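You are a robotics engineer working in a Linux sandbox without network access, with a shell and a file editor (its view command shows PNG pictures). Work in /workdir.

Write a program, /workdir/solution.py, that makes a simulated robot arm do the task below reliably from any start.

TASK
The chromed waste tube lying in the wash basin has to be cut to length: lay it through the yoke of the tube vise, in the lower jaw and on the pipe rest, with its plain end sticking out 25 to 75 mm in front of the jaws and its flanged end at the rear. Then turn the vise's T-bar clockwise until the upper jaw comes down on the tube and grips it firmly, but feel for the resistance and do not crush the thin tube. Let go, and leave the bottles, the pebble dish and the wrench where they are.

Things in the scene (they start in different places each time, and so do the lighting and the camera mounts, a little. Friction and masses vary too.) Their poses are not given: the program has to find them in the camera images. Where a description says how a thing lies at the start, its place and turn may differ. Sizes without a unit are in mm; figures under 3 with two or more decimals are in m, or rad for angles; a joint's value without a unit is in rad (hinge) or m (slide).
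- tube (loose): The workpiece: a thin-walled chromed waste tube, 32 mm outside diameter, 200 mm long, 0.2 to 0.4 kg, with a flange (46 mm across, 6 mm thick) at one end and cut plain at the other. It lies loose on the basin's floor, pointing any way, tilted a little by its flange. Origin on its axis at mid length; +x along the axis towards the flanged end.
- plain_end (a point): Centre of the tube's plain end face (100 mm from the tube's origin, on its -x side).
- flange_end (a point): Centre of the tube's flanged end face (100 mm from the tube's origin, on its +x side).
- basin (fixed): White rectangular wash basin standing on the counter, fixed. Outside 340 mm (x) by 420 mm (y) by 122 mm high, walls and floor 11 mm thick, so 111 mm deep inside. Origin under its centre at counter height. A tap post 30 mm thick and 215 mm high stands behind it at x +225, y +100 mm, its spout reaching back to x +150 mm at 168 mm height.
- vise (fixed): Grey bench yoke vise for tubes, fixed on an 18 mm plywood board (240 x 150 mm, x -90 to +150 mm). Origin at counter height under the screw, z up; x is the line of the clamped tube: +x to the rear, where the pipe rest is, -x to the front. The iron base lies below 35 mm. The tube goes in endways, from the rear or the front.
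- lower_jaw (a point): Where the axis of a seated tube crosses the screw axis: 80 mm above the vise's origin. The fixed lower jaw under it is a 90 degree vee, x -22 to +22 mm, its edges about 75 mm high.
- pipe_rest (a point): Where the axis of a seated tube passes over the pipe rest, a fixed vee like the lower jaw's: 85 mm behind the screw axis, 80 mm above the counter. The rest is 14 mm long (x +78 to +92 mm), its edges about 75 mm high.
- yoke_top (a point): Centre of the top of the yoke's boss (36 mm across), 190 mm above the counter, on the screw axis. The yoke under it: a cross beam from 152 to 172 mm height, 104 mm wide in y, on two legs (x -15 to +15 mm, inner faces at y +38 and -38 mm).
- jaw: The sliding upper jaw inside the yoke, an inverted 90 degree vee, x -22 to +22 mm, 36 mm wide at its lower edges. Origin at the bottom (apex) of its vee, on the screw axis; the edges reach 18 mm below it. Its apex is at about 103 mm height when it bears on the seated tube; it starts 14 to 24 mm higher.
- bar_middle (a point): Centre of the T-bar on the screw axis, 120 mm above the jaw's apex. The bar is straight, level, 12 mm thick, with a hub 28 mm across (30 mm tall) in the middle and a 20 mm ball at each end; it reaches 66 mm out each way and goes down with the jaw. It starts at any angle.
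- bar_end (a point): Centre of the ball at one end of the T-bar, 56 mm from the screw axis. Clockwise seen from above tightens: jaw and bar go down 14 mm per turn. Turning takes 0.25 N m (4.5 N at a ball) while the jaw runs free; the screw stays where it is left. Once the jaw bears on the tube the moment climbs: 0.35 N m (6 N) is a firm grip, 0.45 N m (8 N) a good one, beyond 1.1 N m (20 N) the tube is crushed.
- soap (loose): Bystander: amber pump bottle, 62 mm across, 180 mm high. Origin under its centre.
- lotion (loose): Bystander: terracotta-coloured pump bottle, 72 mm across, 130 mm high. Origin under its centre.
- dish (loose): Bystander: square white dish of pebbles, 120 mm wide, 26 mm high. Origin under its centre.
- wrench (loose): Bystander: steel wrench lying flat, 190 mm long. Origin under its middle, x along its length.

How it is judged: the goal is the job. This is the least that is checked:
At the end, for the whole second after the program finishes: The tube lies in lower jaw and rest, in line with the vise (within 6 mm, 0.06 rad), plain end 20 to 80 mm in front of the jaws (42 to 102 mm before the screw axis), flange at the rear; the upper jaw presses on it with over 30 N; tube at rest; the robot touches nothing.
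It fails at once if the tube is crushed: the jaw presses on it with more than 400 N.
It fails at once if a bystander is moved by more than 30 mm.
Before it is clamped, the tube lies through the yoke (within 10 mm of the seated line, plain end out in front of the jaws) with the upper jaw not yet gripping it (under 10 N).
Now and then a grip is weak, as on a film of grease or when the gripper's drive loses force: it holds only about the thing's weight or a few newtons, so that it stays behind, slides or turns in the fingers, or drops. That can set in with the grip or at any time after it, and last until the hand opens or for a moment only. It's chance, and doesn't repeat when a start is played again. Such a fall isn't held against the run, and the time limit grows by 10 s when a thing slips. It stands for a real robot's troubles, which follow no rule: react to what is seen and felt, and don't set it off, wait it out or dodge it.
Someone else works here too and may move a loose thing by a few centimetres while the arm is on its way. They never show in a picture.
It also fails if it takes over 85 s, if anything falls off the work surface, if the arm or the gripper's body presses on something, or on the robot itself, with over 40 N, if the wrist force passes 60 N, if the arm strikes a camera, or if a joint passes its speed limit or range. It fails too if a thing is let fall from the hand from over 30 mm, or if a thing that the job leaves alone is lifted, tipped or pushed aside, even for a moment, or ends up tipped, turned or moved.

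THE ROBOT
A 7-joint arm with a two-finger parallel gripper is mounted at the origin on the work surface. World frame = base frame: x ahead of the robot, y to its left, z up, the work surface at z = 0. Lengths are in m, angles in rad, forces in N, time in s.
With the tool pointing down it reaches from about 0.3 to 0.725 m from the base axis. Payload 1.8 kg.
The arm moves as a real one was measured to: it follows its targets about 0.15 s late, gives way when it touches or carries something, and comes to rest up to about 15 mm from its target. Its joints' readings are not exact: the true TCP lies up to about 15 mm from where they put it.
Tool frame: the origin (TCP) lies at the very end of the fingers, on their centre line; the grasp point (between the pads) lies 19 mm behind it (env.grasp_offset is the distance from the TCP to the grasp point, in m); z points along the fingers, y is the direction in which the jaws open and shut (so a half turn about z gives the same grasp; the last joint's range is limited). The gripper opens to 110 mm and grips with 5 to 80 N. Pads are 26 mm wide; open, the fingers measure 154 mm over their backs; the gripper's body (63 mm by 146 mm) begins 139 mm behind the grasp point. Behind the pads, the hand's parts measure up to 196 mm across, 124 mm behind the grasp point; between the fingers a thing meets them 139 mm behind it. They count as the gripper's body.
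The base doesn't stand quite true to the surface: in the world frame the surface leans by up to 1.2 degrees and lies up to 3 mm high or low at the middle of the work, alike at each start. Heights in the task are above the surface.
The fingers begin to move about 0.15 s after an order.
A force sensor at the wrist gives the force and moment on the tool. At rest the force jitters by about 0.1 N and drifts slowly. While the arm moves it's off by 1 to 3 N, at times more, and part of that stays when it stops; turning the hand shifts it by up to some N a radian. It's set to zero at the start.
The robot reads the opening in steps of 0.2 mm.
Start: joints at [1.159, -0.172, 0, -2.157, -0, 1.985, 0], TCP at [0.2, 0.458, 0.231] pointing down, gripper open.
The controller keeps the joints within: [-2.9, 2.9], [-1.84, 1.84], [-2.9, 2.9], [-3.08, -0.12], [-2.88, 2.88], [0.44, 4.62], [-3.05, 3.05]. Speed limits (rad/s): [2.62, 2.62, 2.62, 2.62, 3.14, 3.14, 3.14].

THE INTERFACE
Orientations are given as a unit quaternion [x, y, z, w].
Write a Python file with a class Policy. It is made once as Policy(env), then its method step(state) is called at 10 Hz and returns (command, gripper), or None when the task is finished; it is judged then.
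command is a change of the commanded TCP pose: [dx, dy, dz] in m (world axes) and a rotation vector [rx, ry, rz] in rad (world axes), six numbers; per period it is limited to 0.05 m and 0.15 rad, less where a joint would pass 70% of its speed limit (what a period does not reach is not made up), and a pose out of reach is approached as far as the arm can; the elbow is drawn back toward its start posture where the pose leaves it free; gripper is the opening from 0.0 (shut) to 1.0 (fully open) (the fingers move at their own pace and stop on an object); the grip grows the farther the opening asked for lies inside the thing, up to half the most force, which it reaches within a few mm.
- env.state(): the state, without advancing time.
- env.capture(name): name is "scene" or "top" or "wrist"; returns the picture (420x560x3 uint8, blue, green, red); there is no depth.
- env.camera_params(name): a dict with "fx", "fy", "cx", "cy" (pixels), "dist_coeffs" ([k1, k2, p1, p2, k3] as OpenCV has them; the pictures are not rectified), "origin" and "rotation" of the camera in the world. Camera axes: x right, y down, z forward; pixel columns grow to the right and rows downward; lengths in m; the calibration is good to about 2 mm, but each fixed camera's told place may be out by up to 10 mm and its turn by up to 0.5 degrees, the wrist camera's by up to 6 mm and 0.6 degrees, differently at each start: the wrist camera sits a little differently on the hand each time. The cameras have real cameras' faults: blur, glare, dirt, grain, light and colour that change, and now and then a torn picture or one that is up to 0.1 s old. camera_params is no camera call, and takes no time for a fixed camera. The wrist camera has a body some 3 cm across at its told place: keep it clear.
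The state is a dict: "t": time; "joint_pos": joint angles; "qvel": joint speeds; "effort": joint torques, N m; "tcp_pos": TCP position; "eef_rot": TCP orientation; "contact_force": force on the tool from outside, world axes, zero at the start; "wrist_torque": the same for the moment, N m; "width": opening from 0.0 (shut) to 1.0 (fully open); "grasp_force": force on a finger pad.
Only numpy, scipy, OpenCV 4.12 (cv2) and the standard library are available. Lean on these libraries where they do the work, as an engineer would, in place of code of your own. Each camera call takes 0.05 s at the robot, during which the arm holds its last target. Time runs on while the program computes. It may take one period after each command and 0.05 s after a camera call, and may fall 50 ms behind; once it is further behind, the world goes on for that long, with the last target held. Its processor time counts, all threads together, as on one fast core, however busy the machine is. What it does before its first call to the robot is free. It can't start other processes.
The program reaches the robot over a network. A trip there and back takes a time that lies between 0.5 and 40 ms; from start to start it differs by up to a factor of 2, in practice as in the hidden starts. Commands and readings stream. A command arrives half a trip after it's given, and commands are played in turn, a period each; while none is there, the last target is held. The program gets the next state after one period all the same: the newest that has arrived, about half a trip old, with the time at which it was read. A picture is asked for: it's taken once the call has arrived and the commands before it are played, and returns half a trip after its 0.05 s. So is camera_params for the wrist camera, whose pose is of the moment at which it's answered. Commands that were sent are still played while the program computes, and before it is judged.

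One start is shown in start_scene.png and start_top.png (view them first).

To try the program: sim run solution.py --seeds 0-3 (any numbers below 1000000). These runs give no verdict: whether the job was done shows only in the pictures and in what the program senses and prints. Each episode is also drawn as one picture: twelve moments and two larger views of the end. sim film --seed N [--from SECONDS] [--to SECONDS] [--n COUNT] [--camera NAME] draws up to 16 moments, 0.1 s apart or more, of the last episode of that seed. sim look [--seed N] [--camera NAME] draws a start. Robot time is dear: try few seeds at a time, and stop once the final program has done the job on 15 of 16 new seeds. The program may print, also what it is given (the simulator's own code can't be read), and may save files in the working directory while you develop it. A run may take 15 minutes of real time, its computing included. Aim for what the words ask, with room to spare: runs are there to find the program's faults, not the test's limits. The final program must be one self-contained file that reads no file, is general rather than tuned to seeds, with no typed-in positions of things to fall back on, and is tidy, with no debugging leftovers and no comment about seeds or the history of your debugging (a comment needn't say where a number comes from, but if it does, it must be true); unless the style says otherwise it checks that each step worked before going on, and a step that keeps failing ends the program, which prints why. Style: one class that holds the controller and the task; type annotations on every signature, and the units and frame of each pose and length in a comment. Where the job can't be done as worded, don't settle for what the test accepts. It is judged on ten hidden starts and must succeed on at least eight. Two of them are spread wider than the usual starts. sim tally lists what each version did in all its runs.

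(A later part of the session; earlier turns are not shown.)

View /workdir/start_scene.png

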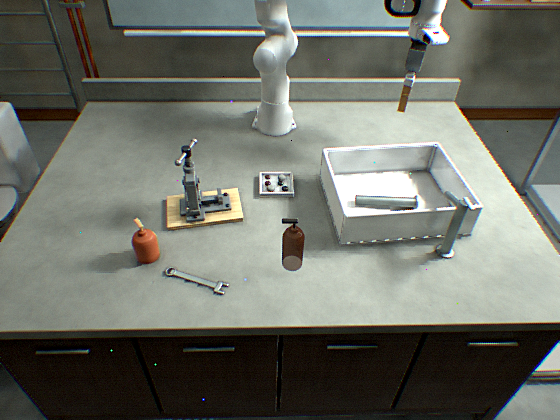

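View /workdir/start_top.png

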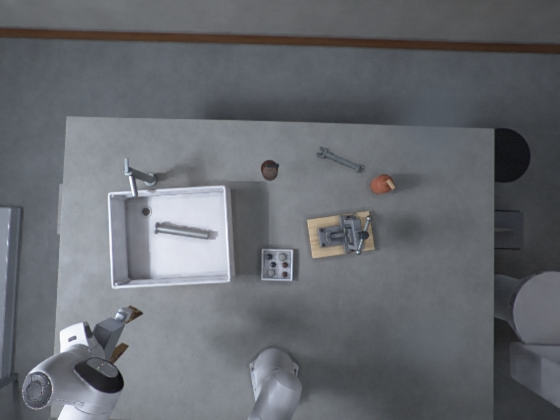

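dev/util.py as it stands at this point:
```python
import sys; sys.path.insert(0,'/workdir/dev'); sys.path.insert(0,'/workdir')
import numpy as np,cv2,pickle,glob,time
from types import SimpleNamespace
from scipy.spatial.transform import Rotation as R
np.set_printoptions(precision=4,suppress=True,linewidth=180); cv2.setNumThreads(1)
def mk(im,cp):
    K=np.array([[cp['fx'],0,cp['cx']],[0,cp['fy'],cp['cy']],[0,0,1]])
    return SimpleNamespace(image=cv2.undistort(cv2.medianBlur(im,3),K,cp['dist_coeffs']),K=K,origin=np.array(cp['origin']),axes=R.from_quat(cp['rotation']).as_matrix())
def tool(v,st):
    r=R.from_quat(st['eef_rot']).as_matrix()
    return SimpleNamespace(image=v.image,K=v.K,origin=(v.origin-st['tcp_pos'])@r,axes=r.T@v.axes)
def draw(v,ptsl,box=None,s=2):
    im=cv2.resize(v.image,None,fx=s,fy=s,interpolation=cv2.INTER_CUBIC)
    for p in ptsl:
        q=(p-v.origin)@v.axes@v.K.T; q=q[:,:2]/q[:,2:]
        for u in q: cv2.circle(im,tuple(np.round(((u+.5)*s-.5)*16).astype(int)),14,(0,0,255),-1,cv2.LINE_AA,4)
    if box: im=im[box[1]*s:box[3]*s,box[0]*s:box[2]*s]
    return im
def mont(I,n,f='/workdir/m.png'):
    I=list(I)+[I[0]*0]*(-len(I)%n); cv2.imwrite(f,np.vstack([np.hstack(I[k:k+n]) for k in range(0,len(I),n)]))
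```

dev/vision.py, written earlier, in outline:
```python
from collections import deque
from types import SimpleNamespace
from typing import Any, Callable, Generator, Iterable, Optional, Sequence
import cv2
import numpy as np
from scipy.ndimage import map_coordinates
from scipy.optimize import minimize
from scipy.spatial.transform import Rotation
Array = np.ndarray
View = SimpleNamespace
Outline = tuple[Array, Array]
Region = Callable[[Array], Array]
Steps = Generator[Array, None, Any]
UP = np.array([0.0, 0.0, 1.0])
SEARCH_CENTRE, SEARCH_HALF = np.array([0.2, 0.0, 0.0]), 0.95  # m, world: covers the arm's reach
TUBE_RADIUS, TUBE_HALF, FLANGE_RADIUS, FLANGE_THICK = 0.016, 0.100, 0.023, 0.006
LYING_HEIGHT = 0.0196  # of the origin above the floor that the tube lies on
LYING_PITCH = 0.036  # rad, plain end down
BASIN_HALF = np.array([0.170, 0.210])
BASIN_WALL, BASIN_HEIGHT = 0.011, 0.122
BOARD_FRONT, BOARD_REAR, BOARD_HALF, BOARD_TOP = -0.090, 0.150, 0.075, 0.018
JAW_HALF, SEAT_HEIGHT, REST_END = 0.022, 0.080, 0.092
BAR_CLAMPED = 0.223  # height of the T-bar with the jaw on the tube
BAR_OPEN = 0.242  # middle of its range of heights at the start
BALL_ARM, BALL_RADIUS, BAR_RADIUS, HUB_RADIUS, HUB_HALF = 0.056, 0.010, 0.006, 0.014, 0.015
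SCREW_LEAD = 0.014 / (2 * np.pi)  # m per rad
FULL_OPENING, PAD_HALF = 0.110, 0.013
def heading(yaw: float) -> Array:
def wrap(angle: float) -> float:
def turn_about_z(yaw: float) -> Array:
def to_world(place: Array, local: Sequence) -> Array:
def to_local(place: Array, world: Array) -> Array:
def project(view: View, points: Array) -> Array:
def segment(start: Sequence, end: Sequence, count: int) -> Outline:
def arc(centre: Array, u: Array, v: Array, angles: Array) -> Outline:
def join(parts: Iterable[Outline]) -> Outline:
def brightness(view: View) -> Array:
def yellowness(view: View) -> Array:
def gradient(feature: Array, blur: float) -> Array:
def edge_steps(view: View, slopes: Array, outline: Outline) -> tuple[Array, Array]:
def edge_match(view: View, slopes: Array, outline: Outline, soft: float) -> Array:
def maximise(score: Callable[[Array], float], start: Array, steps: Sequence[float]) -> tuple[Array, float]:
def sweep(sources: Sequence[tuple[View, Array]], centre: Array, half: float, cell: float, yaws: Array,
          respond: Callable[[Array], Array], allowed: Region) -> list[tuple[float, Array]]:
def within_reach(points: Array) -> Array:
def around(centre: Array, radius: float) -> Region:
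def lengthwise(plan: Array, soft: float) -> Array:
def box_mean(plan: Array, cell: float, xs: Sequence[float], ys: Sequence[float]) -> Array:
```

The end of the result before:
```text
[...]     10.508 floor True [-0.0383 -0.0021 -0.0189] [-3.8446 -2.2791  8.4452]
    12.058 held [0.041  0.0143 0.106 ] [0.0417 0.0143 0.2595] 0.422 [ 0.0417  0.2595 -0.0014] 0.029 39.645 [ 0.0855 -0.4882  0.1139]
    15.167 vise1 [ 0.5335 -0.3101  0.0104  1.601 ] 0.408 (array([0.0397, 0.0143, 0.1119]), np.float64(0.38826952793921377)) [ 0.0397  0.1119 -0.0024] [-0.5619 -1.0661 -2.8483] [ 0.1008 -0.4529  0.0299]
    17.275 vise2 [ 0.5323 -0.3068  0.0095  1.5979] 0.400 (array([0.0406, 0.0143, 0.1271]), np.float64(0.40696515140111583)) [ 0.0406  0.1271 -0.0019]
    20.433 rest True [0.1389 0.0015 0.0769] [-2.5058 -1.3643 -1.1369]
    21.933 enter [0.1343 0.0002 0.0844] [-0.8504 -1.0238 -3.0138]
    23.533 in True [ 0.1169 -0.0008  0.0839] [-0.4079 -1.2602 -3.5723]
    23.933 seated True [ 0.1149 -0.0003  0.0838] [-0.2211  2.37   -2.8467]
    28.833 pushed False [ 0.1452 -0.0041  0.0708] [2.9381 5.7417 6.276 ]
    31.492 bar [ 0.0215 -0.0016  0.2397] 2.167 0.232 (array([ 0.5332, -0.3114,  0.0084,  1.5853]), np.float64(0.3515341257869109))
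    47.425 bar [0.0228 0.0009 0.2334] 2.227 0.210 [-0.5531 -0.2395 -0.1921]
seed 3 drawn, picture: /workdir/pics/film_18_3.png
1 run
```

```bash
cd /workdir; cat > dev/show.py <<'E'
from util import *
f=sys.argv[1] if len(sys.argv)>1 else sorted(glob.glob('/workdir/dev/d/run_*'))[-1]
L,V,T=pickle.load(open(f,'rb'))
I=[]
for x in V:
    if x[0]=='wrist':
        im=x[1].image.copy(); cv2.putText(im,'%.1f'%x[2]['t'],(5,20),0,.7,(0,255,255),2); I.append(im)
mont(I,3)
E
python3 dev/show.py
```

View /workdir/m.png

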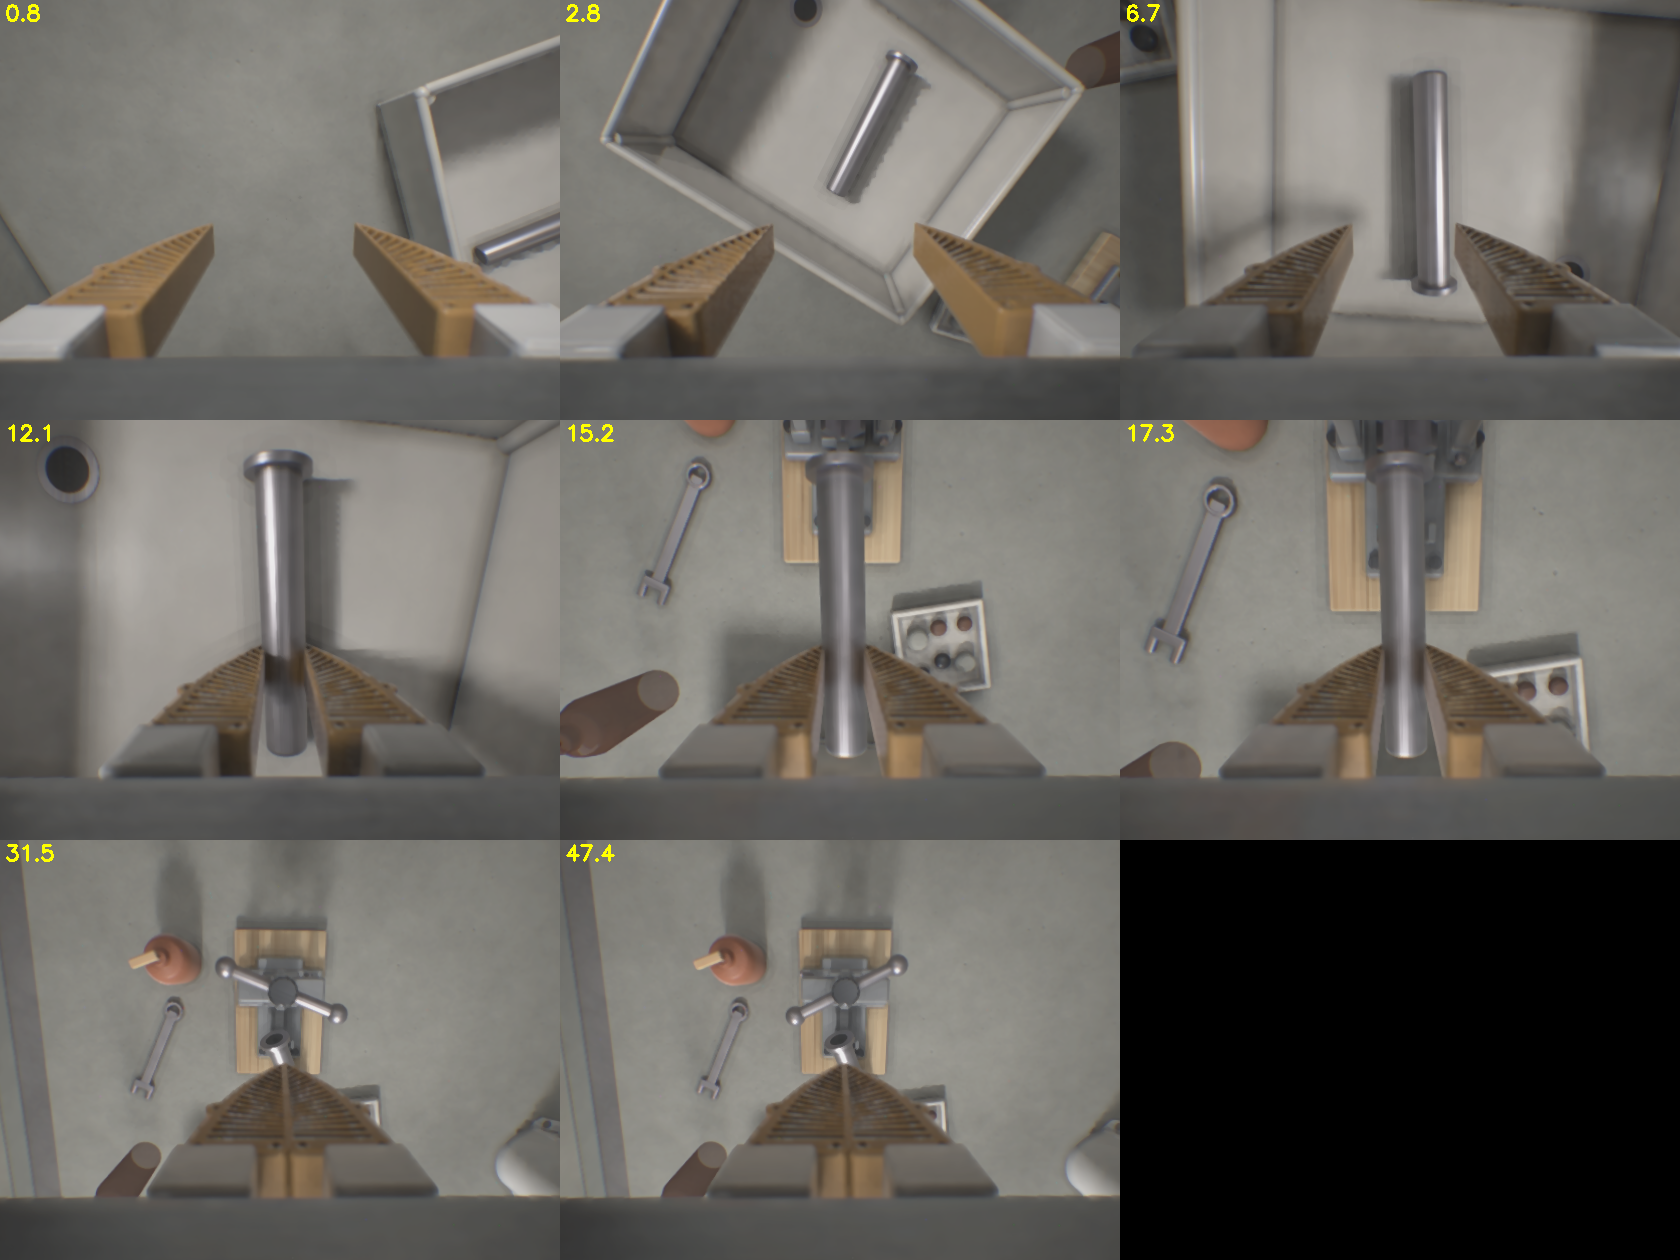

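```bash
cd /workdir; cat > dev/collect.py <<'E'
def _run(self):
        self.pose = np.r_[self.tcp, np.arctan2(self.axes[1, 0], self.axes[0, 0]), 0.0]
        self.trail.extend([self.pose] * 3)
        self.sent = (self.tcp, Rotation.from_matrix(self.axes))
        yield from self._survey()
        tube = yield from self._locate_tube()
        self.opening=.08
        if abs(wrap(tube[3]+np.pi-self.pose[3]))>1.8: tube[3]+=np.pi
        yield from self._move(self._over_tube(tube, 0.13), self._over_tube(tube, 0.06))
        yield from self._settle(0.01); self._look('wrist')
        self.opening=0
        p=self._hand_pose(to_world(self.vise,[.063,0,.31]),self.vise[3]+np.pi)
        yield from self._move(self._shifted(.2*UP),p,speed=.35)
        yield from self._settle(0.01); self._look('wrist')
Policy._run=_run
E
cat dev/vision.py dev/policy.py dev/collect.py dev/wrap.py > dev/run.py; mkdir dev/old; mv dev/d/run_* dev/old; sim run dev/run.py --seeds 10-21 | grep -E "seed|tube|Err"; mkdir dev/c; mv dev/d/run_* dev/c
cat > dev/t3.py <<'E'
from util import *
from vision import *
I=[];J=[]
for f in sorted(glob.glob('/workdir/dev/c/run_*')):
    L,V,T=pickle.load(open(f,'rb'))
    y=np.clip(128+yellowness(V[4][1])*500,0,255).astype(np.uint8)
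    I+=[V[3][1].image[20:320,150:410],V[4][1].image[20:320,190:370],cv2.cvtColor(y,cv2.COLOR_GRAY2BGR)[20:320,190:370]]
    I[-3:]=[np.hstack(I[-3:])]
    J.append(cv2.resize(V[5][1].image[50:250,180:380],None,fx=2.4,fy=2.4))
mont(I,3);mont(J,4,'/workdir/m2.png')
E
python3 dev/t3.py
```

View /workdir/m.png

View /workdir/m2.png

```text
seed 10: ran (11.31 s, 0.79 s of it while the program computed)
    3.267 tube [ 0.4819  0.3145  0.0389 -1.1202] 0.383 [np.float64(0.38), np.float64(0.38), np.float64(0.38), np.float64(0.38)]
seed 11: ran (9.92 s, 0.8 s of it while the program computed)
    3.167 tube [ 0.5304  0.2839  0.0243 -0.0518] 0.457 [np.float64(0.39), np.float64(0.37), np.float64(0.46), np.float64(0.46)]
seed 12: ran (10.75 s, 0.83 s of it while the program computed)
    3.083 tube [0.5165 0.2448 0.0326 1.7622] 0.275 [np.float64(0.28), np.float64(0.27), np.float64(0.22), np.float64(0.22)]
seed 13: ran (11.01 s, 0.78 s of it while the program computed)
    3.267 tube [ 0.5405  0.319   0.0279 -1.3103] 0.412 [np.float64(0.41), np.float64(0.41), np.float64(0.41), np.float64(0.41)]
seed 14: ran (10.11 s, 0.78 s of it while the program computed)
    3.067 tube [ 0.498   0.3689  0.0419 -2.5934] 0.379 [np.float64(0.36), np.float64(0.36), np.float64(0.33), np.float64(0.38)]
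seed 15: ran (10.38 s, 0.86 s of it while the program computed)
    2.733 tube [0.4827 0.3229 0.0306 2.0618] 0.474 [np.float64(0.47), np.float64(0.47), np.float64(0.4), np.float64(0.41)]
seed 16: ran (10.56 s, 0.83 s of it while the program computed)
    3.125 tube [0.4435 0.3677 0.0221 1.4839] 0.379 [np.float64(0.38), np.float64(0.38), np.float64(0.29), np.float64(0.34)]
seed 17: ran (9.79 s, 0.87 s of it while the program computed)
    3.125 tube [0.5179 0.2683 0.023  0.6598] 0.486 [np.float64(0.49), np.float64(0.49), np.float64(0.41), np.float64(0.42)]
seed 18: ran (10.26 s, 0.83 s of it while the program computed)
    2.725 tube [0.5359 0.2991 0.0376 1.5706] 0.421 [np.float64(0.42), np.float64(0.42), np.float64(0.3), np.float64(0.39)]
seed 19: ran (9.49 s, 0.78 s of it while the program computed)
    2.650 tube [ 0.5147  0.3811  0.0415 -0.4332] 0.445 [np.float64(0.43), np.float64(0.43), np.float64(0.44), np.float64(0.41)]
seed 20: ran (10.67 s, 0.84 s of it while the program computed)
    2.833 tube [0.5572 0.3278 0.0295 1.8265] 0.401 [np.float64(0.4), np.float64(0.37), np.float64(0.38), np.float64(0.38)]
seed 21: ran (10.17 s, 0.85 s of it while the program computed)
    3.142 tube [0.5272 0.3553 0.0265 1.0023] 0.389 [np.float64(0.35), np.float64(0.39), np.float64(0.34), np.float64(0.32)]
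seed 10 drawn, picture: /workdir/pics/film_30_10.png
seed 11 drawn, picture: /workdir/pics/film_30_11.png
seed 12 drawn, picture: /workdir/pics/film_30_12.png
seed 13 drawn, picture: /workdir/pics/film_30_13.png
seed 14 drawn, picture: /workdir/pics/film_30_14.png
seed 15 drawn, picture: /workdir/pics/film_30_15.png
seed 16 drawn, picture: /workdir/pics/film_30_16.png
seed 17 drawn, picture: /workdir/pics/film_30_17.png
seed 18 drawn, picture: /workdir/pics/film_30_18.png
seed 19 drawn, picture: /workdir/pics/film_30_19.png
seed 20 drawn, picture: /workdir/pics/film_30_20.png
seed 21 drawn, picture: /workdir/pics/film_30_21.png
```

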